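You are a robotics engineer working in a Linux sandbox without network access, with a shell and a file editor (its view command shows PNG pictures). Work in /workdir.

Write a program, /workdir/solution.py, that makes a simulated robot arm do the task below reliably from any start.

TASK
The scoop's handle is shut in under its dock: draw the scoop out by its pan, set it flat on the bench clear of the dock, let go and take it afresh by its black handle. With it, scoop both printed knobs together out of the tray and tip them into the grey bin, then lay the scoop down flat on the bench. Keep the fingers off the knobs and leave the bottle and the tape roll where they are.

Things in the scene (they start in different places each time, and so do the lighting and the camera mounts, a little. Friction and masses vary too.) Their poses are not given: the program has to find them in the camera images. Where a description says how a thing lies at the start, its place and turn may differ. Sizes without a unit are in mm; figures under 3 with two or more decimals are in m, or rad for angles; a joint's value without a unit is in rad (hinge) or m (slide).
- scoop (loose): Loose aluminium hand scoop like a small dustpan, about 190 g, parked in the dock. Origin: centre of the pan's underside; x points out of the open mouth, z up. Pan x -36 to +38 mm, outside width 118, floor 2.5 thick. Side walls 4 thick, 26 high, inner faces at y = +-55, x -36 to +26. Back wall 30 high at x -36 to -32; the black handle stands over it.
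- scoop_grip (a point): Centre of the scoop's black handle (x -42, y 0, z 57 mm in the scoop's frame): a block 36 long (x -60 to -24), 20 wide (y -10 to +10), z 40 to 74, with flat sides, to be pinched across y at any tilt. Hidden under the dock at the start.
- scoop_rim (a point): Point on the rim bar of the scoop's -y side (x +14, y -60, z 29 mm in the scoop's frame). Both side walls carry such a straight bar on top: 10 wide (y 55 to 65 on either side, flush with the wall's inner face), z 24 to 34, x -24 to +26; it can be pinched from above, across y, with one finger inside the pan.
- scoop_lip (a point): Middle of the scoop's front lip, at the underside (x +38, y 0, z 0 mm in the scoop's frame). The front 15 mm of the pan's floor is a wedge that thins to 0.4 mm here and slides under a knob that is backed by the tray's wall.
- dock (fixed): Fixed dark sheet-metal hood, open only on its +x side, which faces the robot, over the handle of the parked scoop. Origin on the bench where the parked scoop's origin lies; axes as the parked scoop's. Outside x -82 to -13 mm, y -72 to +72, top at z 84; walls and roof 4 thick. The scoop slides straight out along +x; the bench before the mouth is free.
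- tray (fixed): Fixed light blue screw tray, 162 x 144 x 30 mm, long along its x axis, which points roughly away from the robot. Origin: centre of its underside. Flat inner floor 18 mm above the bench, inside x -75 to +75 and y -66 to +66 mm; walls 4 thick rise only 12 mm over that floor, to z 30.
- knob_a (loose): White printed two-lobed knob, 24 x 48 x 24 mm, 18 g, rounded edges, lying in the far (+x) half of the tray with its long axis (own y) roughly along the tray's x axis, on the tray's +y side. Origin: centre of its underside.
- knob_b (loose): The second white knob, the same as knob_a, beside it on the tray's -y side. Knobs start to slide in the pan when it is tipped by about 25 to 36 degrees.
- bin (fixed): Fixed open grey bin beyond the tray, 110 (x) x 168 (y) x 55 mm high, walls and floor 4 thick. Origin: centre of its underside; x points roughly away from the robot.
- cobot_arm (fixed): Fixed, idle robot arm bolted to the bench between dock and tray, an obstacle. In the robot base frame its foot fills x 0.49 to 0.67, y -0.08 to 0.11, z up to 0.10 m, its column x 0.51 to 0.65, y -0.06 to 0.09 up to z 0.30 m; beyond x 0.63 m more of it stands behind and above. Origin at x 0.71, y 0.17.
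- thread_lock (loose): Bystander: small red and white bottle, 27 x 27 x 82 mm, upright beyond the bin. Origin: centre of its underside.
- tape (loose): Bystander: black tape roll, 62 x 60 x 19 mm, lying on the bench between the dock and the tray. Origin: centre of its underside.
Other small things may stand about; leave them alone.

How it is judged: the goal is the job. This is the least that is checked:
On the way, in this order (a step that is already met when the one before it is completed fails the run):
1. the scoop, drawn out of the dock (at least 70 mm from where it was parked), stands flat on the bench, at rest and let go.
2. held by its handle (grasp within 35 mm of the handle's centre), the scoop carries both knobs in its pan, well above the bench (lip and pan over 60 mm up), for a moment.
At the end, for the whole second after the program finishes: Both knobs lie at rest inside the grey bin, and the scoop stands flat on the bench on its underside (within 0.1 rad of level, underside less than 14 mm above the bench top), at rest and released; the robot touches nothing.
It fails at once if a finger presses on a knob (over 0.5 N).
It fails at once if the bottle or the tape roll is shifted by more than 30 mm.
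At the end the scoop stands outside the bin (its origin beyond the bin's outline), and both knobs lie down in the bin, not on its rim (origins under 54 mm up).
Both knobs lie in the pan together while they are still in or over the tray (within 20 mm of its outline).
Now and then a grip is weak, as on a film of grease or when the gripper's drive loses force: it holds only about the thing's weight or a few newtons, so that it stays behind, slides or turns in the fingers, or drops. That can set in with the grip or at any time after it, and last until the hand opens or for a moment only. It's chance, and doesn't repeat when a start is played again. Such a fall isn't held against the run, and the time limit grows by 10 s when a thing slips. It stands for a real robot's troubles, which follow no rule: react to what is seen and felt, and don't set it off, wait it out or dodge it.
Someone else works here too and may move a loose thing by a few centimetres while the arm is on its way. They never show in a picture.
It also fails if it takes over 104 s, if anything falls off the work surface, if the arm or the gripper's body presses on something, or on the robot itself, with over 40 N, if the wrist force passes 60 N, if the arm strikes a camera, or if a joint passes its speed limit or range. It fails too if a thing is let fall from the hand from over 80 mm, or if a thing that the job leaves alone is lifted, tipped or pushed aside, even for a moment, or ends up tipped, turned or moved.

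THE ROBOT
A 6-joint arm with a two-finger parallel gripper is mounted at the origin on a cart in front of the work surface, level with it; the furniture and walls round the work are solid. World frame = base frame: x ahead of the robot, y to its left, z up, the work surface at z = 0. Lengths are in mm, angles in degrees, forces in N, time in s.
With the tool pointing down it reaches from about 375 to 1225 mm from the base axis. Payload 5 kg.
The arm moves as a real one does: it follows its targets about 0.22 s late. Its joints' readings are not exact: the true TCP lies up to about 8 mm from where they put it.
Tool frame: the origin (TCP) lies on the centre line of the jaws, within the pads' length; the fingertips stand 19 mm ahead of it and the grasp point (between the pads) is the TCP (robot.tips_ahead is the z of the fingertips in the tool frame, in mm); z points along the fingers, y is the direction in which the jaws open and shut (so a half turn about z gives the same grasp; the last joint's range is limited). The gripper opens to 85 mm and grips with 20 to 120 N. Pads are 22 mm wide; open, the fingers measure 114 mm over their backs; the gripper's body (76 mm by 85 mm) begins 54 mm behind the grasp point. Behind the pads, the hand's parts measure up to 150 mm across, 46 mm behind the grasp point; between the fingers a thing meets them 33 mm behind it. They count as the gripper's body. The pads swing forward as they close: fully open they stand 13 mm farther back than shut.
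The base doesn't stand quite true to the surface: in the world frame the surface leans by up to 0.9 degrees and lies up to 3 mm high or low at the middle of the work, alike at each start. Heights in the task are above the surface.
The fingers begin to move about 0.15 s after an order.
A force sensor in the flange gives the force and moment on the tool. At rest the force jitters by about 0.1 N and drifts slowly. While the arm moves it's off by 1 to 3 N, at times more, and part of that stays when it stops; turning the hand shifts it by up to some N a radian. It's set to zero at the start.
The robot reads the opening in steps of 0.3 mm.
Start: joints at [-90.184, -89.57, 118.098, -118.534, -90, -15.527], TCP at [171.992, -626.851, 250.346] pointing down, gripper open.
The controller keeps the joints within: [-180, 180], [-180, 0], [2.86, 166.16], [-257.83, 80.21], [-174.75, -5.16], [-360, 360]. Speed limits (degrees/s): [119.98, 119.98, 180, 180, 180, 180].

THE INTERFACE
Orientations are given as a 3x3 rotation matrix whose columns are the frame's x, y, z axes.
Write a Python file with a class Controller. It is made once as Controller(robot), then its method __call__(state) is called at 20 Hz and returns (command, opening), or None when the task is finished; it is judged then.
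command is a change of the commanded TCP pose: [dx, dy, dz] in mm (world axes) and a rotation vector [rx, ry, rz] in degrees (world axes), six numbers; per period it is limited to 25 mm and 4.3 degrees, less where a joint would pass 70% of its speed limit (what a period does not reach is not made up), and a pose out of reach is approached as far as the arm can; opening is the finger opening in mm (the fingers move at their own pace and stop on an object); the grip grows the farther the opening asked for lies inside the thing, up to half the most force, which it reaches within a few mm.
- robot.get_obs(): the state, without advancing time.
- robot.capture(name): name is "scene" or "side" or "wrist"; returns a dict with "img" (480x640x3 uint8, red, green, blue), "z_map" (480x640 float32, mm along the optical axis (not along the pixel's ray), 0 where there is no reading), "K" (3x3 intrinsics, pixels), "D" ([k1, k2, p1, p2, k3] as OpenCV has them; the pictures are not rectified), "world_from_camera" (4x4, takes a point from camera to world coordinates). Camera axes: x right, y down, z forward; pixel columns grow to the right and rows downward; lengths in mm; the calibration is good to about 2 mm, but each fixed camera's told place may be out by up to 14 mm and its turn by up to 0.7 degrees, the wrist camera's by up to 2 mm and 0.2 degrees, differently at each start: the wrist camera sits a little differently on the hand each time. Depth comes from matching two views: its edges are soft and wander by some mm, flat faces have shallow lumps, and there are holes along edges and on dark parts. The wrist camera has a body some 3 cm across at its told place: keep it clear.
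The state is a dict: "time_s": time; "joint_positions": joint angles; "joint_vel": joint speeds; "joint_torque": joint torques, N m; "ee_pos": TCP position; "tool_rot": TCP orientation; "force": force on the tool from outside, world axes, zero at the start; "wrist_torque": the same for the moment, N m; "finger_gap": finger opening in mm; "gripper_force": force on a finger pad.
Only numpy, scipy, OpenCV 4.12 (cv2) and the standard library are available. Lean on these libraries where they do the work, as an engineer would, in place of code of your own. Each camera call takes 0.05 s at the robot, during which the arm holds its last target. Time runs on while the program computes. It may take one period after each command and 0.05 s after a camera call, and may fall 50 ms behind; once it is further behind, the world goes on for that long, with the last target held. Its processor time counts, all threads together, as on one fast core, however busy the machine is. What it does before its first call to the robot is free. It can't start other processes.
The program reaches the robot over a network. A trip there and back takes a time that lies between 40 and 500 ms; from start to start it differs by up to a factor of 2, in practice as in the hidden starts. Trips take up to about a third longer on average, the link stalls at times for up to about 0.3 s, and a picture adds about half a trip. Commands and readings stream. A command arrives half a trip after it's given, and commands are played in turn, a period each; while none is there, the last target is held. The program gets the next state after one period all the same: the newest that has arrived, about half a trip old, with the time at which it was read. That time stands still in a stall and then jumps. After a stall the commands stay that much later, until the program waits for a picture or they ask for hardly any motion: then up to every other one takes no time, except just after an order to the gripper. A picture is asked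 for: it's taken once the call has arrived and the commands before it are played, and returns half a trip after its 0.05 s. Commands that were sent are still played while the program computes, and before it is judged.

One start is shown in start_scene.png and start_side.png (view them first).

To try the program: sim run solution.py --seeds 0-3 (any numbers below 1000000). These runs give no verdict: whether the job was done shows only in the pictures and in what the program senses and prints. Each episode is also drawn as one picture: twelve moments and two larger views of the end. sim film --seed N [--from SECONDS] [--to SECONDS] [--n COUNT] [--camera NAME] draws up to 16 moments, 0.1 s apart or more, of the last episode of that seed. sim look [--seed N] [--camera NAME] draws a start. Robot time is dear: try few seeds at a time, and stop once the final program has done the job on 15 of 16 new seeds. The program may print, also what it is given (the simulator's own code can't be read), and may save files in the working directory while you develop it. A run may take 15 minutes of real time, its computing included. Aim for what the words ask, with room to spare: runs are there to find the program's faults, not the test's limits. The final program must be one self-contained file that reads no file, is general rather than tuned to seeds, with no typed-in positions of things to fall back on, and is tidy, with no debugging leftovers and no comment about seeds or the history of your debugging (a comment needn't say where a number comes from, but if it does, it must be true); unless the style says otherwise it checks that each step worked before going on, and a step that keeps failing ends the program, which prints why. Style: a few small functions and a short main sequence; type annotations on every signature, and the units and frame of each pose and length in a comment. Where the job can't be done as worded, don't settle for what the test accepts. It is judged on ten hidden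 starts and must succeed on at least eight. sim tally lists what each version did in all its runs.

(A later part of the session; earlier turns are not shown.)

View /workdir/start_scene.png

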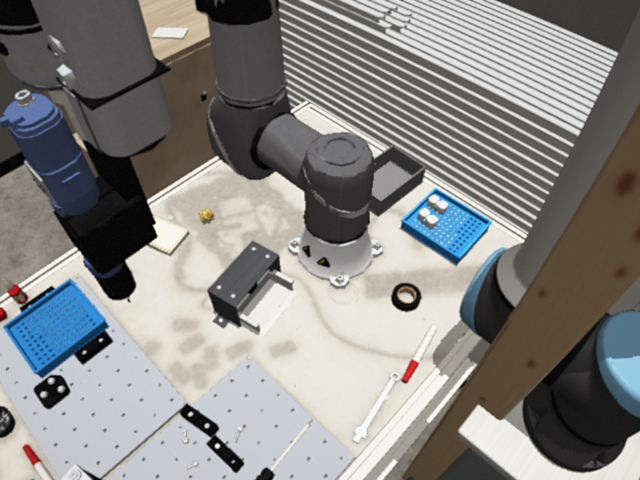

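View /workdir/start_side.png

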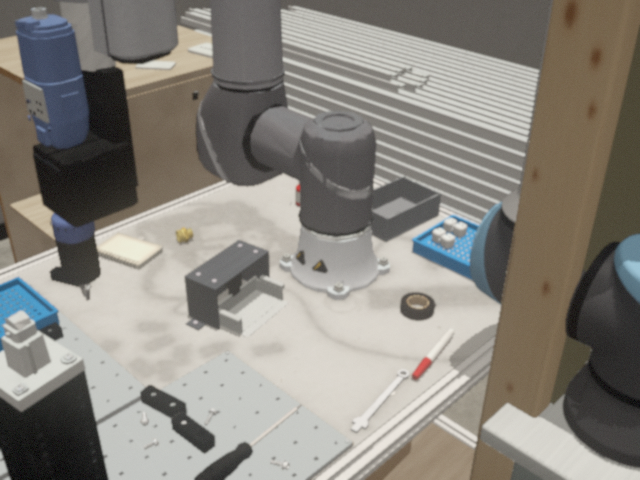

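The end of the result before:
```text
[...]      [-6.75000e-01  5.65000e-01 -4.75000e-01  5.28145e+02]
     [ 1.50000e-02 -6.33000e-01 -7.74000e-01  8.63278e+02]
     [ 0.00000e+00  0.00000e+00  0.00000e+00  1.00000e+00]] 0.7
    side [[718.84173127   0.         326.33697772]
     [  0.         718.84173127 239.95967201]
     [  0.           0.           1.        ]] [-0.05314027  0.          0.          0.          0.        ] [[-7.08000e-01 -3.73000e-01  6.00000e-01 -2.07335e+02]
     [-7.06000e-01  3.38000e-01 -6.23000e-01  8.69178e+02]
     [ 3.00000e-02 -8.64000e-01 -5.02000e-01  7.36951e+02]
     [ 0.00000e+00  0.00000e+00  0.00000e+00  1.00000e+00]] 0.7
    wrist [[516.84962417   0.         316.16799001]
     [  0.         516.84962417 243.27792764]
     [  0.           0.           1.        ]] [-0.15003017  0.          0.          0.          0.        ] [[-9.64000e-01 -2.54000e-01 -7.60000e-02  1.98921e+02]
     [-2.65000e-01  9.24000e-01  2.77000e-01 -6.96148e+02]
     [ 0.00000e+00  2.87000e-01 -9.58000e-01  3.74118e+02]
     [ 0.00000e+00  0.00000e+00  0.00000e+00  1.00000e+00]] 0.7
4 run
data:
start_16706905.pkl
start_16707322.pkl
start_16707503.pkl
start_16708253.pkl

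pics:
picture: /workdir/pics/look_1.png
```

```bash
cd /workdir; cat > dev/util.py <<'E'
import numpy as np, cv2, pickle, glob
def cloud(f):
    h,w=f['z_map'].shape
    uv=np.stack(np.meshgrid(np.arange(w),np.arange(h)),-1).reshape(-1,1,2).astype(np.float32)
    n=cv2.undistortPointsIter(uv,f['K'],np.array(f['D']),None,None,(3,20,1e-6)).reshape(h,w,2)
    z=f['z_map']; P=np.dstack([n*z[...,None],z]); T=f['world_from_camera']
    return P@T[:3,:3].T+T[:3,3], z>0
def ortho(fs,x0=150,x1=1000,y0=-800,y1=500,s=1.5,zmax=400,zlo=-10,zhi=120,r=1):
    H=int((x1-x0)/s);W=int((y1-y0)/s)
    im=np.zeros((H,W,3),np.uint8);hz=np.full((H,W),-50.)
    Ps=[];Cs=[]
    for f in fs:
        P,m=cloud(f);m&=(P[...,2]<zmax)&(P[...,2]>-40);Ps.append(P[m]);Cs.append(f['img'][m])
    P=np.vstack(Ps);C=np.vstack(Cs);o=np.argsort(P[:,2]);P=P[o];C=C[o]
    for a in range(r+1):
      for b in range(r+1):
        i=((x1-P[:,0])/s).astype(int)+a;j=((y1-P[:,1])/s).astype(int)+b
        k=(i>=0)&(i<H)&(j>=0)&(j<W)
        k[k]&=P[k,2]>hz[i[k],j[k]]
        im[i[k],j[k]]=C[k][:,::-1];hz[i[k],j[k]]=P[k,2]
    hc=cv2.applyColorMap(np.clip((hz-zlo)/(zhi-zlo)*255,0,255).astype(np.uint8),cv2.COLORMAP_TURBO);hc[hz==-50]=0
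    for I in (im,hc):
        for x in range(int(np.ceil(x0/100))*100,int(x1),100):
            cv2.line(I,(0,int((x1-x)/s)),(8,int((x1-x)/s)),(0,255,0));cv2.putText(I,str(x),(10,int((x1-x)/s)+4),0,.4,(0,255,0))
        for y in range(int(np.ceil(y0/100))*100,int(y1),100):
            cv2.line(I,(int((y1-y)/s),0),(int((y1-y)/s),8),(0,255,0));cv2.putText(I,str(y),(int((y1-y)/s)-12,20),0,.4,(0,255,0))
    return im,hc
E
cat > dev/a.py <<'E'
from util import *
ds=[pickle.load(open(f,'rb')) for f in sorted(glob.glob('../data/start_*'))]
o=[ortho([d['scene']],y0=-500,y1=700,x1=1000,zmax=140) for d in ds]
cv2.imwrite('../pics/o1.png',np.vstack([np.hstack([o[0][0],o[1][0]]),np.hstack([o[2][0],o[3][0]])]))
d=ds[0]
cv2.imwrite('../pics/o2.png',np.vstack([np.hstack(ortho([d['scene']],y0=-800,y1=600,x0=-100,x1=1100,s=2,zmax=1000,zhi=800)),np.hstack(ortho([d['side']],y0=-800,y1=600,x0=-100,x1=1100,s=2,zmax=1000,zhi=800))]))
st=d['st'];T=np.eye(4);T[:3,:3]=st['tool_rot'];T[:3,3]=st['ee_pos'];print((np.linalg.inv(T)@d['wrist']['world_from_camera']).round(3))
E
cd dev; python3 a.py
```

View /workdir/pics/o1.png

View /workdir/pics/o2.png

View /workdir/pics/look_1.png

```text
[[ 1.00000e-03 -9.58000e-01 -2.87000e-01  7.39650e+01]
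 [ 1.00000e+00  0.00000e+00  0.00000e+00 -7.62800e+00]
 [-0.00000e+00 -2.87000e-01  9.58000e-01 -1.23765e+02]
 [ 0.00000e+00  0.00000e+00  0.00000e+00  1.00000e+00]]
```

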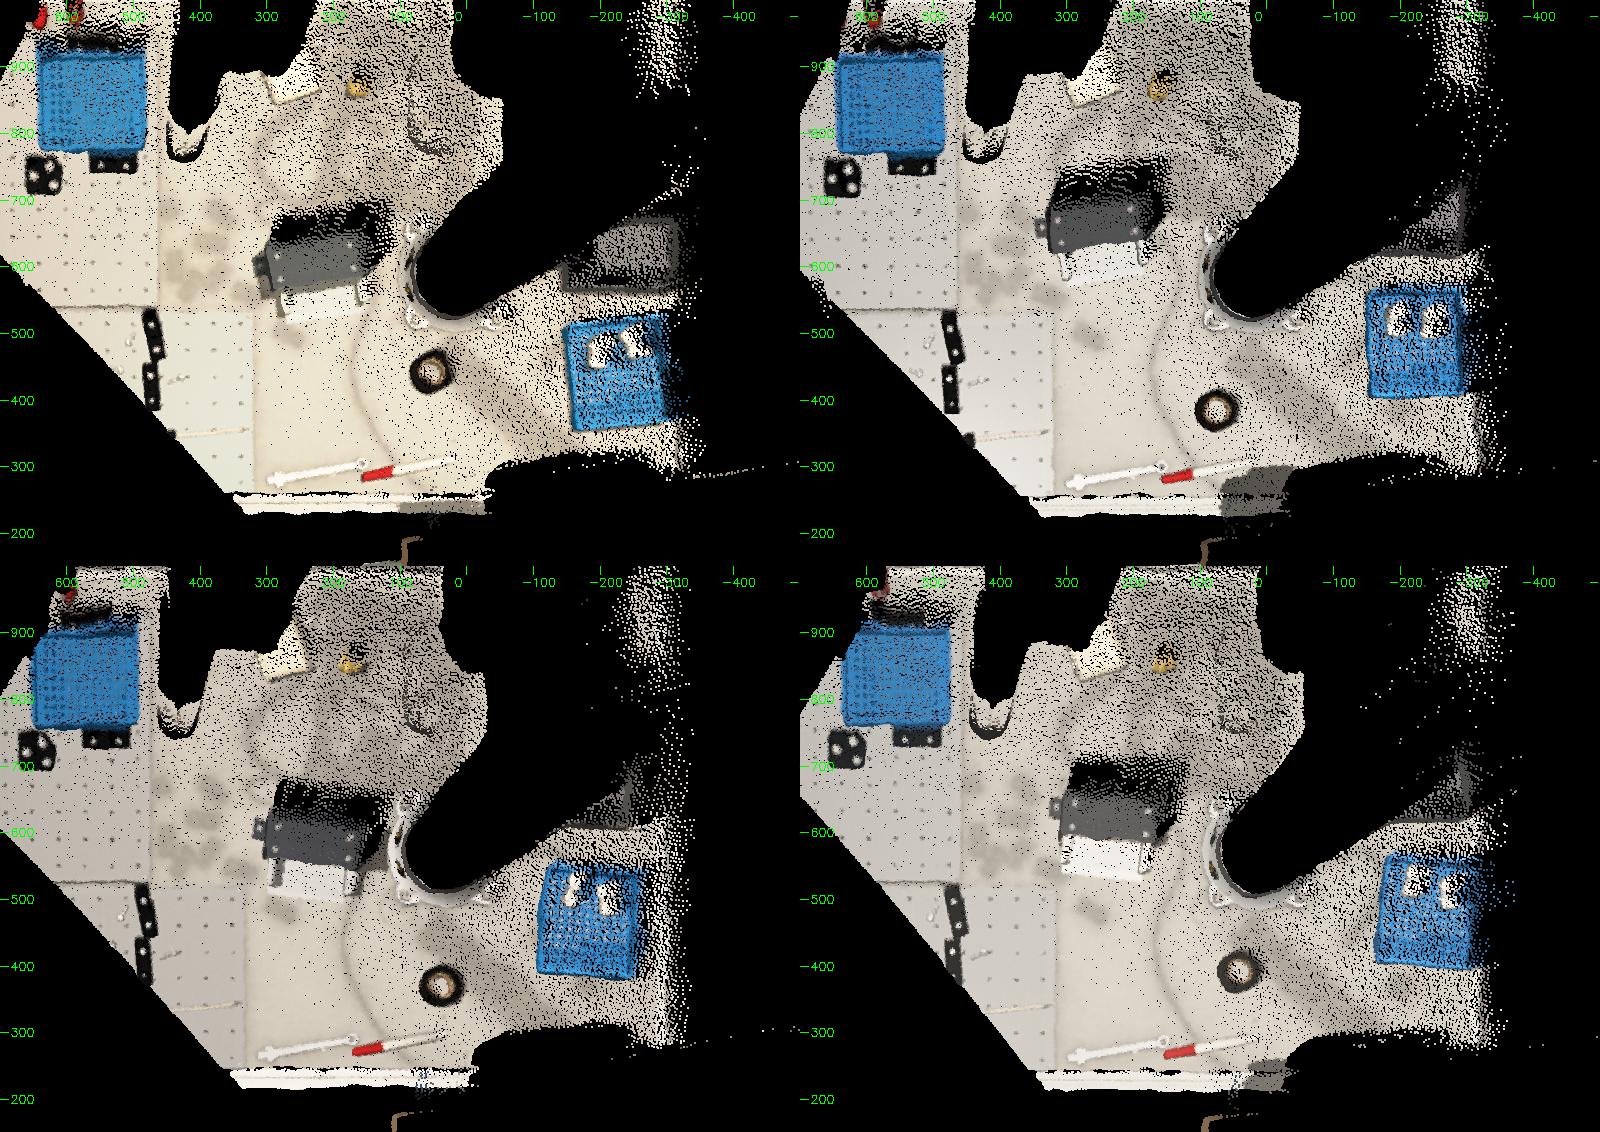

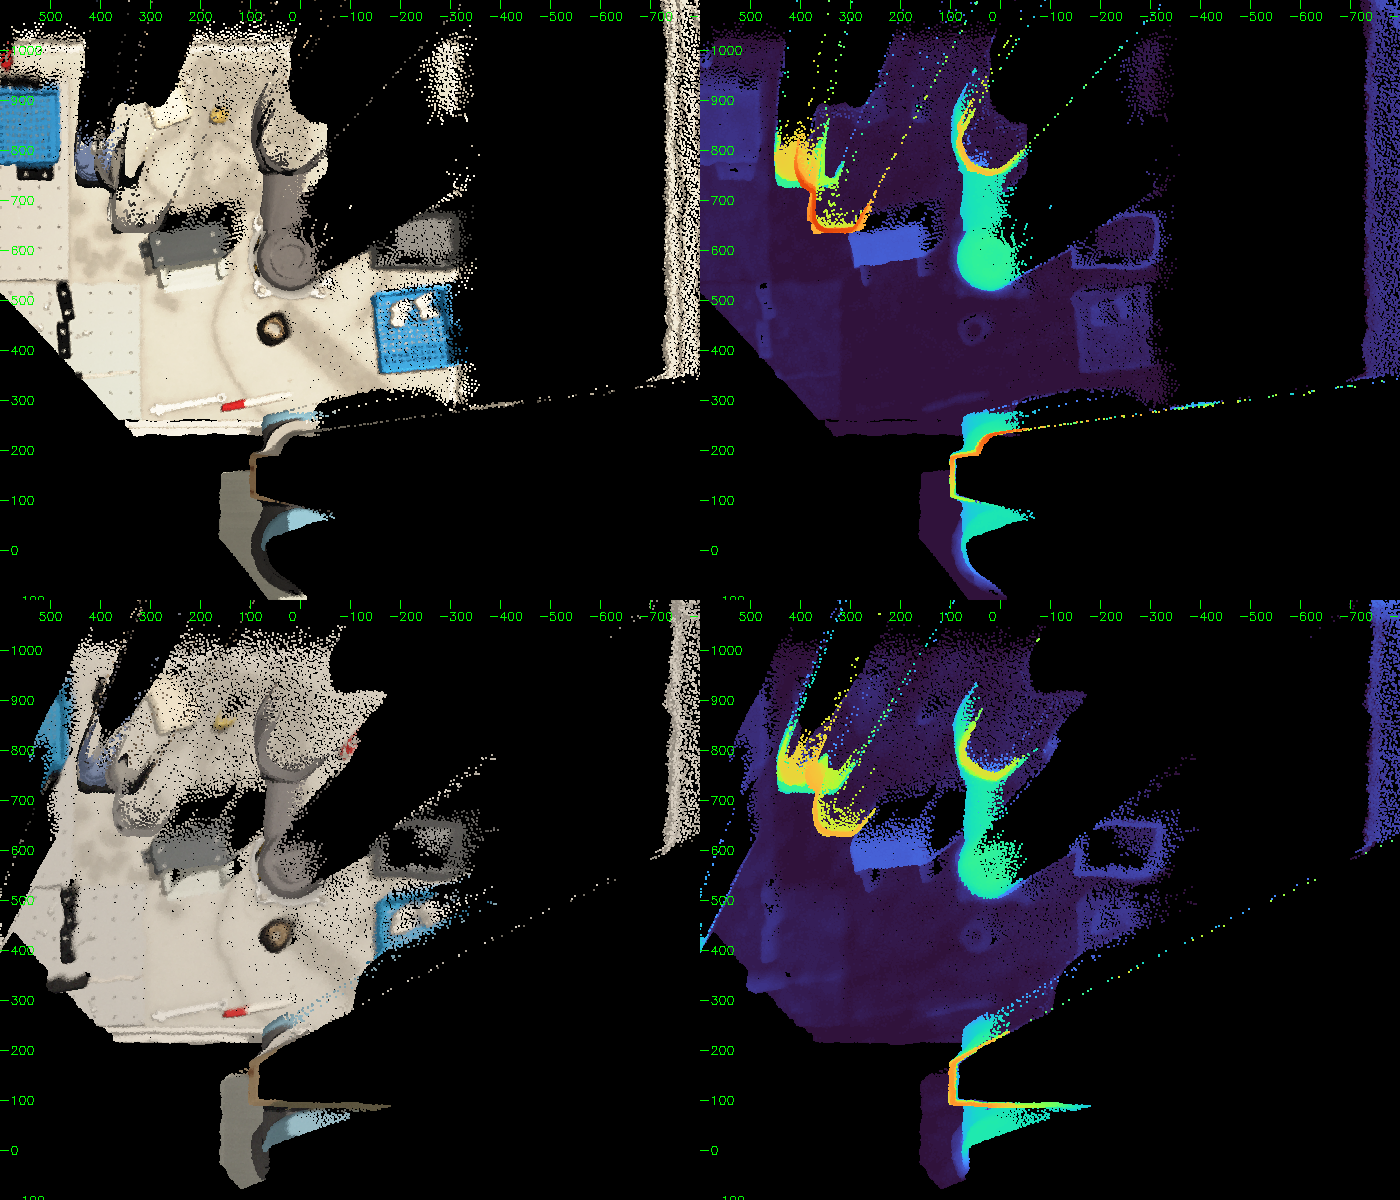

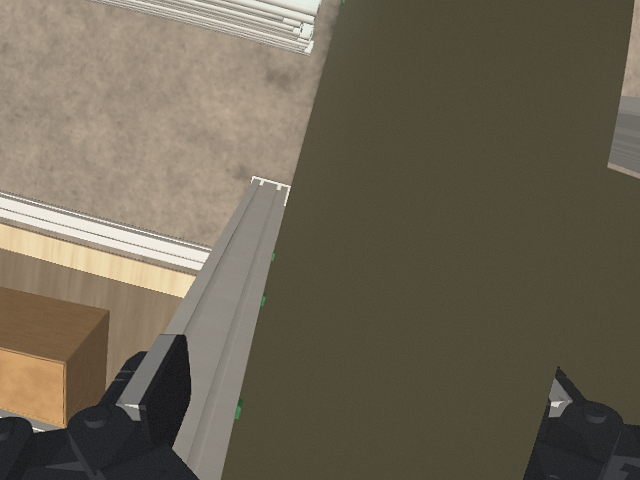

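```bash
cd /workdir/dev; cat > a.py <<'E'
from util import *
ds=[pickle.load(open(f,'rb')) for f in sorted(glob.glob('../data/start_*'))]
rows=[]
for d in ds[:2]:
  r=[]
  for n in ('wrist','side'):
    f=d[n];z=f['z_map'];r+= [f['img'][...,::-1],cv2.applyColorMap(np.clip(z/1500*255,0,255).astype(np.uint8),cv2.COLORMAP_TURBO)]
  rows.append(np.hstack(r))
cv2.imwrite('../pics/o1.png',cv2.resize(np.vstack(rows),None,fx=.75,fy=.75))
for d in ds[:2]:
  P,m=cloud(d['wrist'])
  for v in (20,150,300,450):
    print([ (P[v,u].round().tolist(),int(d['wrist']['z_map'][v,u])) for u in (100,250,350,450,520,600)])
  P,m=cloud(d['side'])
  for v in (20,150,300,400,470):
    print([ P[v,u].round().tolist() for u in (500,540,560,600,630)])
E
python3 a.py; cd ..; sim look --seed 5; sim look --seed 5 --camera foo; ls pics
```

View /workdir/pics/o1.png

```text
[([696.0, -728.0, -779.0], 1057), ([280.0, -745.0, -159.0], 490), ([190.0, -747.0, 15.0], 330), ([187.0, -708.0, 315.0], 54), ([199.0, -696.0, 374.0], 0), ([199.0, -696.0, 374.0], 0)]
[([645.0, -444.0, -790.0], 1150), ([306.0, -533.0, -778.0], 1141), ([188.0, -685.0, 255.0], 117), ([199.0, -696.0, 374.0], 0), ([199.0, -696.0, 374.0], 0), ([199.0, -696.0, 374.0], 0)]
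[([513.0, -195.0, -561.0], 1010), ([210.0, -457.0, -162.0], 578), ([187.0, -671.0, 310.0], 69), ([199.0, -696.0, 374.0], 0), ([199.0, -696.0, 374.0], 0), ([106.0, -664.0, 244.0], 140)]
[([221.0, -626.0, 299.0], 89), ([189.0, -570.0, 221.0], 182), ([199.0, -696.0, 374.0], 0), ([199.0, -696.0, 374.0], 0), ([199.0, -696.0, 374.0], 0), ([133.0, -651.0, 302.0], 86)]
[[976.0, -1335.0, 145.0], [170.0, 94.0, 541.0], [145.0, 98.0, 546.0], [100.0, 97.0, 553.0], [91.0, 32.0, 543.0]]
[[618.0, -740.0, -27.0], [146.0, 95.0, 388.0], [122.0, 94.0, 395.0], [93.0, 40.0, 386.0], [93.0, -81.0, 345.0]]
[[172.0, 90.0, 150.0], [113.0, 93.0, 179.0], [93.0, 75.0, 178.0], [43.0, 71.0, 200.0], [7.0, 69.0, 216.0]]
[[141.0, 105.0, -11.0], [93.0, 73.0, -5.0], [68.0, 61.0, 2.0], [9.0, 76.0, 49.0], [-27.0, 71.0, 68.0]]
[[127.0, 91.0, -165.0], [56.0, 115.0, -92.0], [16.0, 155.0, -28.0], [-29.0, 137.0, -10.0], [-61.0, 115.0, -6.0]]
[([699.0, -728.0, -785.0], 1062), ([280.0, -745.0, -159.0], 490), ([189.0, -747.0, 13.0], 332), ([186.0, -709.0, 310.0], 58), ([199.0, -696.0, 374.0], 0), ([172.0, -712.0, 319.0], 50)]
[([642.0, -446.0, -780.0], 1140), ([307.0, -531.0, -788.0], 1150), ([187.0, -685.0, 249.0], 123), ([185.0, -694.0, 324.0], 50), ([199.0, -696.0, 374.0], 0), ([199.0, -696.0, 374.0], 0)]
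[([513.0, -194.0, -564.0], 1013), ([210.0, -459.0, -159.0], 575), ([186.0, -669.0, 303.0], 76), ([199.0, -696.0, 374.0], 0), ([174.0, -682.0, 328.0], 50), ([165.0, -684.0, 327.0], 50)]
[([220.0, -627.0, 300.0], 88), ([188.0, -556.0, 204.0], 202), ([186.0, -662.0, 330.0], 52), ([199.0, -696.0, 374.0], 0), ([199.0, -696.0, 374.0], 0), ([133.0, -651.0, 303.0], 85)]
[[1126.0, -1339.0, 175.0], [980.0, -1349.0, 202.0], [182.0, 95.0, 555.0], [130.0, 107.0, 567.0], [96.0, 112.0, 574.0]]
[[705.0, -736.0, -6.0], [174.0, 101.0, 399.0], [146.0, 106.0, 410.0], [98.0, 107.0, 426.0], [93.0, 28.0, 406.0]]
[[-207.0, 869.0, 737.0], [132.0, 104.0, 199.0], [106.0, 103.0, 212.0], [66.0, 72.0, 217.0], [29.0, 75.0, 238.0]]
[[163.0, 96.0, -4.0], [105.0, 92.0, 32.0], [92.0, 49.0, 13.0], [28.0, 79.0, 75.0], [-9.0, 78.0, 98.0]]
[[139.0, 95.0, -138.0], [56.0, 153.0, -27.0], [27.0, 160.0, 2.0], [-12.0, 123.0, 4.0], [-41.0, 92.0, 3.0]]
picture: /workdir/pics/look_2.png
look_1.png
look_2.png
o1.png
o2.png
refused: cameras: scene, side, wrist
```

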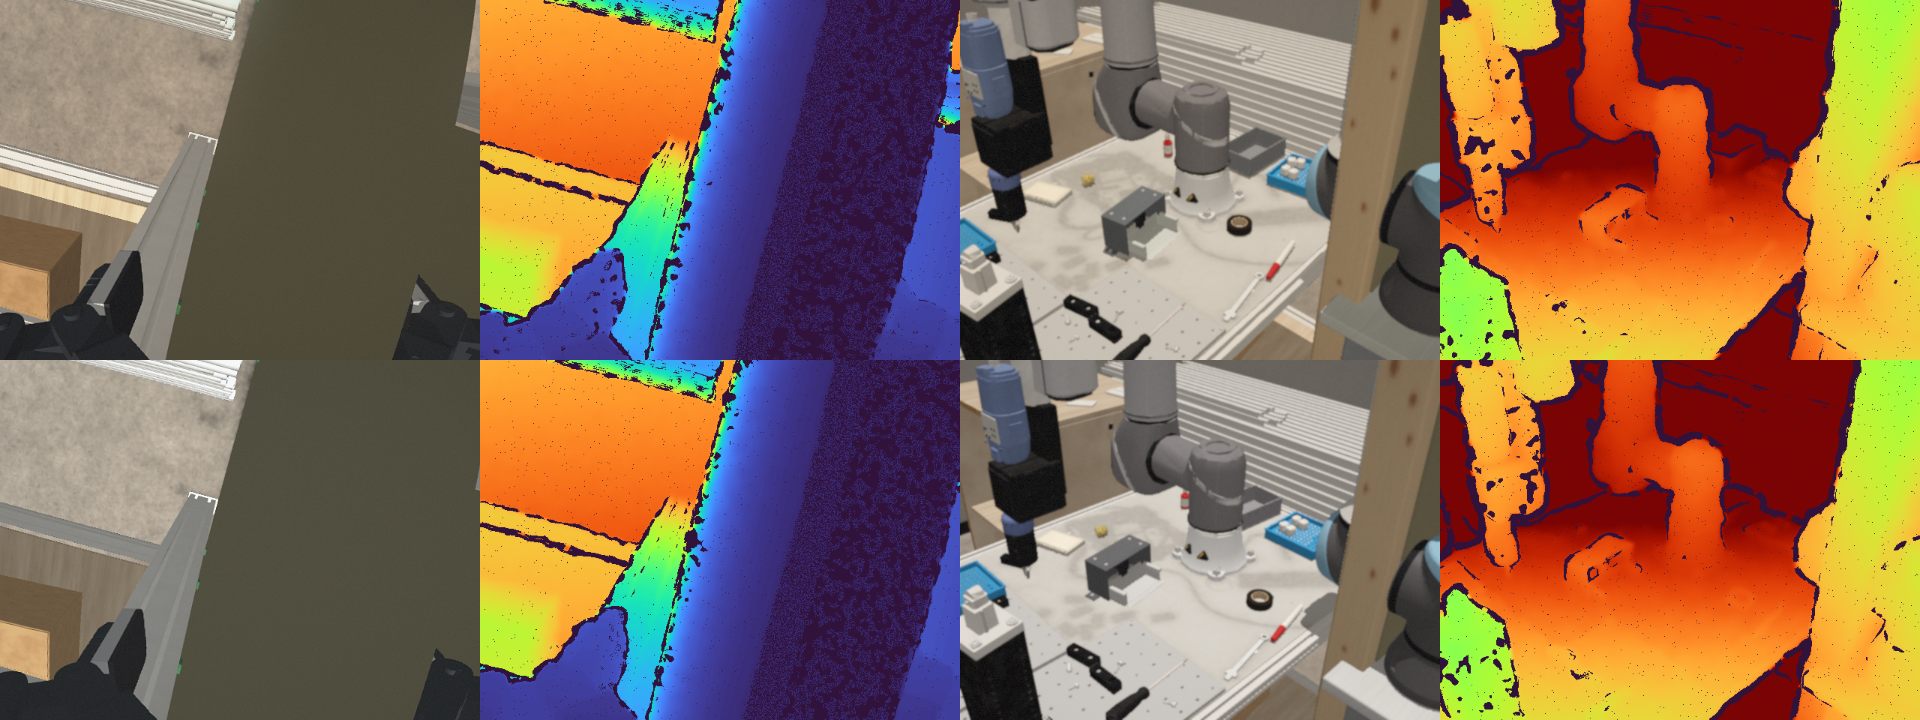

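```bash
cd /workdir/dev; cat > a.py <<'E'
from util import *
ds=[pickle.load(open(f,'rb')) for f in sorted(glob.glob('../data/start_*'))]
d=ds[0]
P,m=cloud(d['wrist'])
for v,us in ((190,(260,270,280)),(250,(235,250,265)),(300,(210,230,250)),(350,(200,220,240)),(400,(195,210,225)),(450,(185,200,215)),(475,(195,205,215))):
    print([ (P[v,u].round().tolist()) for u in us])
for v,u in ((30,250),(10,150),(230,100),(260,100),(350,50)): print(P[v,u].round())
E
python3 a.py
```

View /workdir/pics/look_2.png

```text
[[259.0, -465.0, -710.0], [239.0, -470.0, -717.0], [219.0, -467.0, -756.0]]
[[251.0, -458.0, -314.0], [231.0, -463.0, -315.0], [211.0, -464.0, -328.0]]
[[251.0, -460.0, -130.0], [231.0, -460.0, -141.0], [210.0, -457.0, -162.0]]
[[240.0, -456.0, -32.0], [223.0, -457.0, -39.0], [206.0, -455.0, -50.0]]
[[228.0, -458.0, 44.0], [218.0, -444.0, 20.0], [206.0, -457.0, 33.0]]
[[223.0, -455.0, 97.0], [214.0, -444.0, 80.0], [204.0, -454.0, 89.0]]
[[203.0, -617.0, 290.0], [206.0, -454.0, 114.0], [199.0, -453.0, 111.0]]
[ 299. -747. -305.]
[ 465. -748. -412.]
[ 534. -340. -565.]
[ 524. -280. -561.]
[ 525. -178. -372.]
```

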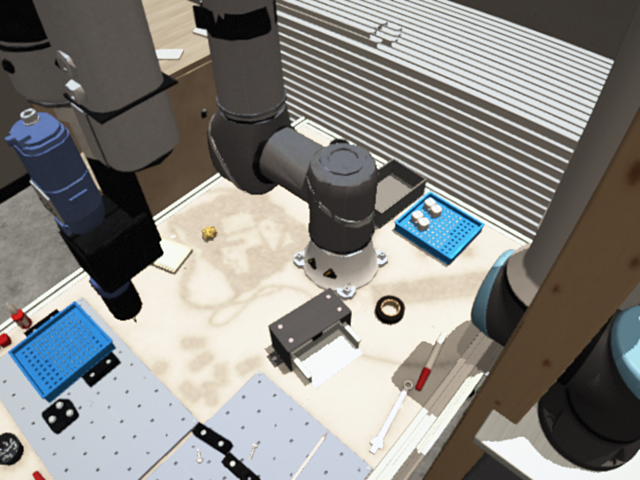

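```bash
cd /workdir; cat > dev/explore.py <<'E'
import numpy as np, pickle, time
from scipy.spatial.transform import Rotation as Rot
def down(yaw,pitch=0): return (Rot.from_euler('ZY',[yaw,pitch],degrees=True).as_matrix())@np.diag([1.,-1,-1])
class Controller:
    def __init__(s, robot):
        s.r=robot; s.st=robot.get_obs(); s.p=s.st['ee_pos'].copy(); s.R=s.st['tool_rot'].copy(); s.op=85; s.g=s.main(); s.d={}; s.log=[]
    def move(s,p,R,v=200,w=50):
        p0,R0=s.p,s.R; dp=np.array(p)-p0; rv=Rot.from_matrix(R@R0.T).as_rotvec(degrees=True)
        n=int(max(np.linalg.norm(dp)/v,np.linalg.norm(rv)/w,.2)*1.5*20)
        u=np.linspace(0,1,n+1);u=u*u*(3-2*u)
        for k in np.diff(u): yield np.r_[dp*k,rv*k]
        s.p,s.R=np.array(p,float),R
    def snap(s,key,cams=('wrist',)):
        for i in range(8): yield np.zeros(6)
        for c in cams: s.d[key+c]=s.r.capture(c)
        yield np.zeros(6)
        print(key,s.st['time_s'],(s.st['ee_pos']-s.p).round(2),s.st['force'].round(1),s.st['joint_positions'].round())
    def main(s):
        yield from s.snap('start',('scene','side'))
        yield from s.move([330,-680,330],s.R)
        yield from s.move([330,-680,330],Rot.from_euler('x',55,degrees=True).as_matrix()@down(-75))
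        yield from s.snap('post')
        pickle.dump(s.d,open('/workdir/data/post.pkl','wb'))
    def __call__(s,st):
        s.st=st
        c=next(s.g,None)
        return None if c is None else (c,s.op)
E
sim run dev/explore.py --seeds 5; cd dev; cat > a.py <<'E'
from util import *
d=pickle.load(open('../data/post.pkl','rb'));f=d['postwrist']
P,m=cloud(f)
cv2.imwrite('../pics/o1.png',np.hstack([f['img'][...,::-1],cv2.applyColorMap(np.clip(P[...,2]/800*255,0,255).astype(np.uint8),cv2.COLORMAP_TURBO)]))
k=m&(P[...,0]>195)&(P[...,0]<270)&(abs(P[...,1]+440)<50);print(np.percentile(P[k],[1,50,99,100],axis=0))
E
python3 a.py
```

View /workdir/pics/o1.png

```text
seed 5: stopped at 3.80 s: the arm or the gripper's body pressed on something with over 40 N (arm forearm on end_stud_c0) (3.8 s)
  peaks (forces smoothed over 0.04 s; joint_speed as a share of its limit): {'wrist_N': 15.93, 'joint_speed': 0.3}
  printed:
    start 1.0917 [-0.  0. -0.] [-0.1  0.   0.1] [ -90.  -90.  118. -119.  -90.  -16.]
seed 5 drawn, picture: /workdir/pics/film_5_5.png
1 run
Traceback (most recent call last):
  File "/workdir/dev/a.py", line 2, in <module>
    d=pickle.load(open('../data/post.pkl','rb'));f=d['postwrist']
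                  ~~~~^^^^^^^^^^^^^^^^^^^^^^^^^
FileNotFoundError: [Errno 2] No such file or directory: '../data/post.pkl'
```

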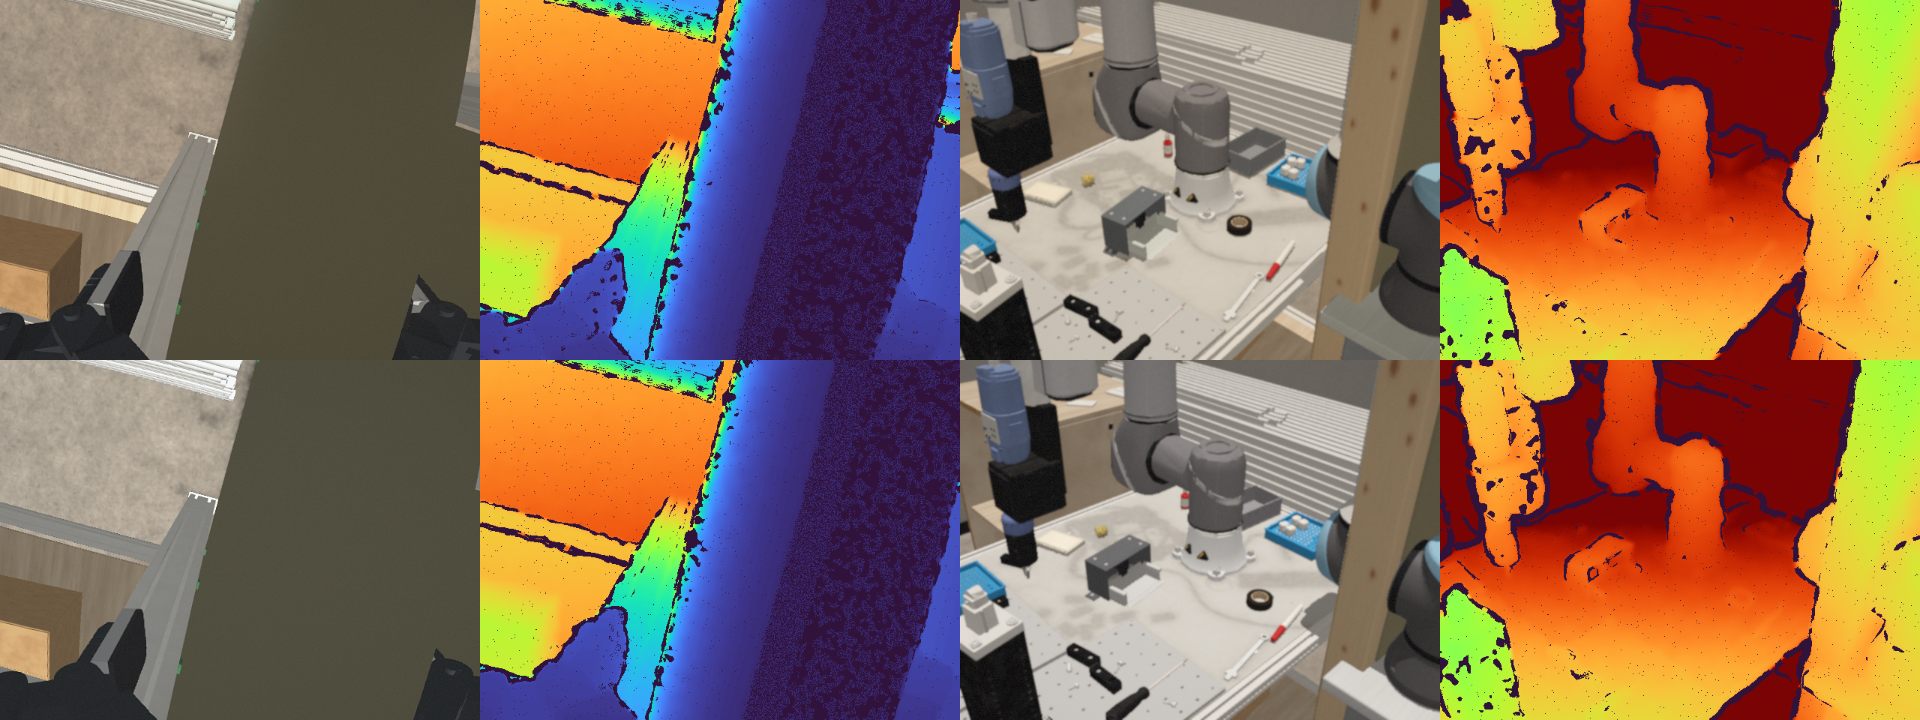

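View /workdir/pics/film_5_5.png

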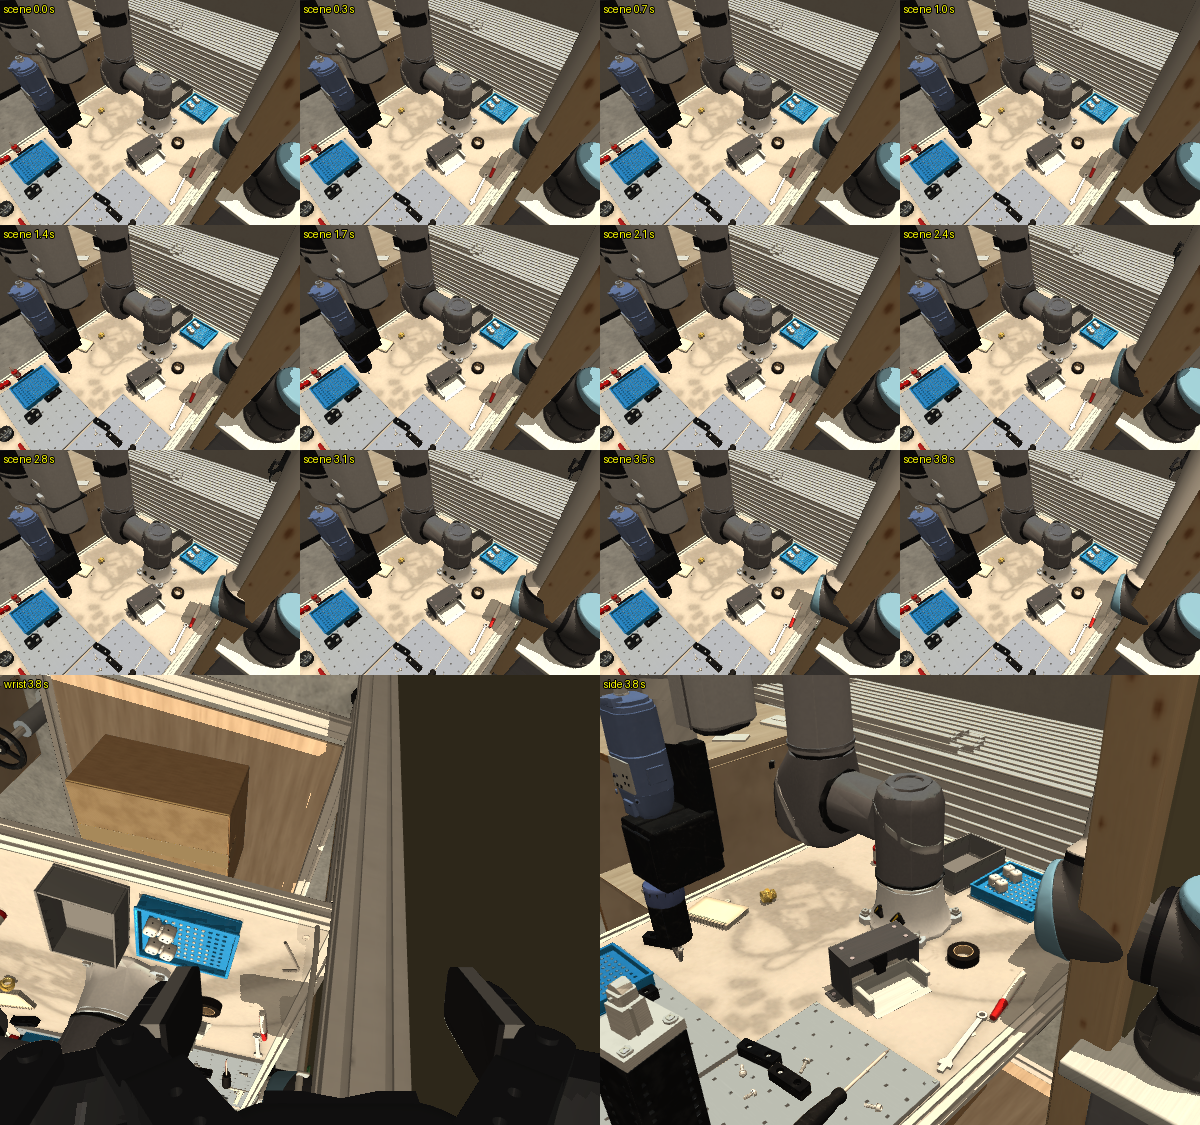

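```bash
cd /workdir/dev; cat > kin.py <<'E'
import numpy as np
from scipy.optimize import least_squares
from scipy.spatial.transform import Rotation as Rot
d=[180.7,0,0,174.15,119.85,116.55+153.5];a=[0,-612.7,-571.55,0,0,0];al=[np.pi/2,0,0,np.pi/2,-np.pi/2,0]
def fk(q):
    T=np.diag([-1.,-1,1,1]);o=[]
    for i,t in enumerate(np.radians(q)):
        c,s,ca,sa=np.cos(t),np.sin(t),np.cos(al[i]),np.sin(al[i])
        T=T@np.array([[c,-s*ca,s*sa,a[i]*c],[s,c*ca,-c*sa,a[i]*s],[0,sa,ca,d[i]],[0,0,0,1]]);o.append(T)
    return o
def ik(p,z,q0=(-30,-90,118,-118,-90)):
    r=least_squares(lambda q:np.r_[fk(np.r_[q,0])[-1][:3,3]-p,300*(fk(np.r_[q,0])[-1][:3,2]-z)],q0);return np.r_[r.x,0]
def caps(q):
    F=fk(q);n=F[0][:3,2];P=[f[:3,3] for f in F]
    n=n*np.sign(n@(P[3]-P[2]))
    z=F[5][:3,2]
    return dict(base=(np.zeros(3),P[0]+[0,0,40],85),sh=(P[0],P[0]+n*200,80),up=(P[0]+176*n,P[1]+176*n,60),fore=(P[1]+39*n,P[2]+39*n,48),w1=(P[2]+20*n,P[3]+10*n,52),w2=(P[3],P[4],47),w3=(P[4]-20*z,P[4]+130*z,47),hand=(P[4]+130*z,P[5]-40*z,45))
def seg(c): return c[0]+np.linspace(0,1,40)[:,None]*(c[1]-c[0])
def dist(c,e): return np.linalg.norm(seg(c)[:,None]-seg(e)[None],axis=2).min()-c[2]-e[2]
def box(c,lo,hi): S=seg(c);return np.linalg.norm(np.maximum(np.maximum(np.array(lo)-S,S-hi),0),axis=1).min()-c[2]
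def report(p,pitch=0,yaw=0):
    z=Rot.from_euler('ZY',[yaw,pitch],degrees=True).apply([0,0,-1]);q=ik(np.array(p,float),z);C=caps(q)
    s=min((dist(C[i],C[j]),i,j) for i in('base','sh','up') for j in('w1','w2','w3','hand'))
    print(p,pitch,'q',q[:5].round(),'self %.0f %s %s'%s,'post %.0f'%min(box(c,(205,-457,-900),(251,-412,2000)) for c in C.values()),'cobot %.0f %s'%min((box(c,(510,-60,0),(650,90,300)),k) for k,c in C.items()))
if __name__=='__main__':
    print(fk([-90.184,-89.57,118.098,-118.534,-90,-15.527])[-1].round(2))
    for p in [(172,-627,250),(105,-540,250),(95,-400,250),(150,-325,250),(255,-255,250),(375,0,30),(375,0,100),(340,-170,250)]: report(p)
    for p in [(600,260,32),(600,220,32),(380,200,32),(350,200,32)]: report(p,-18);report(p,0)
    for p in [(560,170,57),(560,220,57),(520,170,57)]: report(p,0);report(p,10)
    for p in [(650,-170,160),(600,-170,160)]: report(p,45);report(p,35)
    for p in [(330,-160,90),(350,-200,90)]: report(p,0);report(p,-15)
E
python3 kin.py
```

```text
[[-9.6000e-01 -2.6000e-01 -0.0000e+00  1.7214e+02]
 [-2.6000e-01  9.6000e-01 -0.0000e+00 -6.2719e+02]
 [ 0.0000e+00 -0.0000e+00 -1.0000e+00  2.5038e+02]
 [ 0.0000e+00  0.0000e+00  0.0000e+00  1.0000e+00]]
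(172, -627, 250) 0 q [ -90.  -90.  118. -119.  -90.] self 392 up w1 post 3 cobot 230 sh
(105, -540, 250) 0 q [ -97. -100.  127. -118.  -90.] self 342 up w1 post 23 cobot 232 sh
(95, -400, 250) 0 q [-102. -117.  138. -111.  -90.] self 255 base w1 post 63 cobot 234 sh
(150, -325, 250) 0 q [ -94. -126.  142. -106.  -90.] self 206 sh hand post 56 cobot 231 sh
(255, -255, 250) 0 q [ -74. -125.  142. -106.  -90.] self 209 sh hand post 110 cobot 238 sh
(375, 0, 30) 0 q [ -28.  -98.  157. -148.  -90.] self 90 base w1 post 279 cobot 88 w3
(375, 0, 100) 0 q [ -28. -110.  152. -133.  -90.] self 123 base w1 post 279 cobot 88 w3
(340, -170, 250) 0 q [ -54. -122.  140. -108.  -90.] self 230 sh hand post 203 cobot 157 hand
(600, 260, 32) -18 q [   9.  -72.  136. -172.  -93.] self 283 up w1 post 375 cobot 29 w1
(600, 260, 32) 0 q [   8.  -73.  128. -144.  -90.] self 341 up w1 post 375 cobot -44 w1
(600, 220, 32) -18 q [   5.  -73.  138. -173.  -92.] self 270 up w1 post 375 cobot 42 w1
(600, 220, 32) 0 q [   4.  -74.  129. -145.  -90.] self 331 up w1 post 375 cobot -34 w1
(380, 200, 32) -18 q [   5.  -89.  160. -179.  -92.] self 65 base w1 post 375 cobot 135 hand
(380, 200, 32) 0 q [   4.  -92.  151. -149.  -90.] self 148 base w1 post 375 cobot 123 w3
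(350, 200, 32) -18 q [   5.  -91.  163. -179.  -92.] self 37 base w1 post 375 cobot 159 hand
(350, 200, 32) 0 q [   4.  -95.  154. -149.  -90.] self 121 base w1 post 375 cobot 147 w3
(560, 170, 57) 0 q [  -0.  -81.  134. -143.  -90.] self 298 up w1 post 375 cobot 23 w1
(560, 170, 57) 10 q [  -0.  -79.  129. -130.  -90.] self 334 up w1 post 375 cobot -3 w1
(560, 220, 57) 0 q [   5.  -80.  132. -143.  -90.] self 310 up w1 post 375 cobot 11 w1
(560, 220, 57) 10 q [   4.  -77.  127. -130.  -89.] self 344 up w1 post 375 cobot -7 w1
(520, 170, 57) 0 q [  -0.  -84.  138. -144.  -90.] self 269 up w1 post 375 cobot 33 w3
(520, 170, 57) 10 q [  -0.  -82.  133. -131.  -90.] self 308 up w1 post 375 cobot 24 w1
(650, -170, 160) 45 q [ -23.  -64.   96.  -79. -106.] self 456 up w1 post 271 cobot 69 hand
(650, -170, 160) 35 q [ -24.  -69.  101.  -90. -104.] self 448 up w1 post 264 cobot 67 hand
(600, -170, 160) 45 q [ -25.  -68.  102.  -82. -107.] self 447 up w1 post 261 cobot 65 hand
(600, -170, 160) 35 q [ -26.  -73.  107.  -92. -104.] self 434 up w1 post 253 cobot 65 hand
(330, -160, 90) 0 q [ -54. -110.  154. -134.  -90.] self 110 base w1 post 216 cobot 159 w3
(330, -160, 90) -15 q [ -66. -119.  160. -138.  -76.] self 41 base w1 post 205 cobot 170 hand
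(350, -200, 90) 0 q [ -55. -104.  151. -137.  -90.] self 144 base w1 post 176 cobot 166 w3
(350, -200, 90) -15 q [ -66. -110.  157. -143.  -76.] self 77 base w1 post 166 cobot 175 hand
```

```bash
cd /workdir; cat > dev/explore.py <<'E'
import numpy as np, pickle, time, cv2
from scipy.spatial.transform import Rotation as Rot
from scipy.interpolate import CubicSpline
from scipy import ndimage as ni
def down(yaw,pitch=0): return (Rot.from_euler('ZY',[yaw,pitch],degrees=True).as_matrix())@np.diag([1.,-1,-1])
def cloud(f):
    h,w=f['z_map'].shape
    uv=np.stack(np.meshgrid(np.arange(w),np.arange(h)),-1).reshape(-1,1,2).astype(np.float32)
    n=cv2.undistortPoints(uv,f['K'],np.array(f['D'])).reshape(h,w,2)
    z=f['z_map']; P=np.dstack([n*z[...,None],z]); T=f['world_from_camera']
    return P@T[:3,:3].T+T[:3,3], z>0
def coarse(f):
    P,m=cloud(f);hsv=cv2.cvtColor(f['img'],cv2.COLOR_RGB2HSV)
    out=[]
    for k in (m&(abs(P[...,2]-84)<14)&(P[...,0]>350)&(P[...,0]<750)&(P[...,1]>100)&(P[...,1]<400), m&(hsv[...,1]>110)&(abs(hsv[...,0]-102.)<12)&(P[...,2]<50)&(P[...,1]<0)):
        l,n=ni.label(k);i=np.argmax(np.bincount(l.ravel())[1:])+1
        r=cv2.minAreaRect(P[l==i][:,:2].astype(np.float32));print(r);out.append(np.array(r[0]))
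    return out
class Controller:
    def __init__(s, robot):
        s.r=robot; s.st=robot.get_obs(); s.p=s.st['ee_pos'].copy(); s.R=s.st['tool_rot'].copy(); s.op=85; s.g=s.main(); s.d={}; s.log=[]
    def move(s,p,R,v=250,w=70):
        p0,R0=s.p,s.R; dp=np.array(p)-p0; rv=Rot.from_matrix(R@R0.T).as_rotvec(degrees=True)
        n=int(max(np.linalg.norm(dp)/v,np.linalg.norm(rv)/w,.2)*1.5*20)
        u=np.linspace(0,1,n+1);u=u*u*(3-2*u)
        for k in np.diff(u): yield np.r_[dp*k,rv*k]
        s.p,s.R=np.array(p,float),R
    def snap(s,key,cams=('wrist',)):
        for i in range(8): yield np.zeros(6)
        for c in cams: s.d[key+c]=s.r.capture(c)
        yield np.zeros(6)
        s.d[key+'st']=s.st
        print(key,s.st['time_s'],(s.st['ee_pos']-s.p).round(2),s.st['force'].round(1),s.st['joint_positions'].round())
        pickle.dump(s.d,open(s.fn,'wb'))
    def main(s):
        s.fn='/workdir/data/ex_%d.pkl'%(int(time.time()*1000)%10**8)
        yield from s.snap('start',('scene','side'))
        dock,tray=coarse(s.d['startscene'])
        yield from s.move([100,-560,250],down(-90))
        yield from s.move([95,-370,250],down(-90))
        yield from s.move([260,-255,250],down(-45))
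        yield from s.move([tray[0]+40,tray[1],200],down(0))
        yield from s.snap('tray0')
        yield from s.move([tray[0]-10,tray[1],110],down(0))
        yield from s.snap('tray1')
        yield from s.move([tray[0]+130,tray[1],160],down(0,-10))
        yield from s.snap('bin')
        yield from s.move([380,-100,200],down(-60))
        yield from s.move([380,100,200],down(-130))
        yield from s.move([dock[0]-70,dock[1],170],down(180,18))
        yield from s.snap('dock0',('wrist','scene'))
        yield from s.move([dock[0]-85,dock[1]+30,95],down(180,18))
        yield from s.snap('dock1')
    def __call__(s,st):
        s.st=st
        c=next(s.g,None)
        return None if c is None else (c,s.op)
E
sim run dev/explore.py --seeds 5
```

```text
seed 5: stopped at 1.61 s: the arm or the gripper's body pressed on something with over 40 N (arm wrist1 on corner_post_c0) (1.61 s)
  peaks (forces smoothed over 0.04 s; joint_speed as a share of its limit): {'wrist_N': 4.09, 'joint_speed': 0.11}
  printed:
    start 1.0917 [-0.  0. -0.] [-0.1  0.   0.1] [ -90.  -90.  118. -119.  -90.  -16.]
    ((506.48663330078125, 201.63653564453125), (147.25869750976562, 74.31732940673828), 76.52056121826172)
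    ((477.3111267089844, -216.34909057617188), (170.36322021484375, 173.28384399414062), 0.7256587743759155)
seed 5 drawn, picture: /workdir/pics/film_6_5.png
1 run
```

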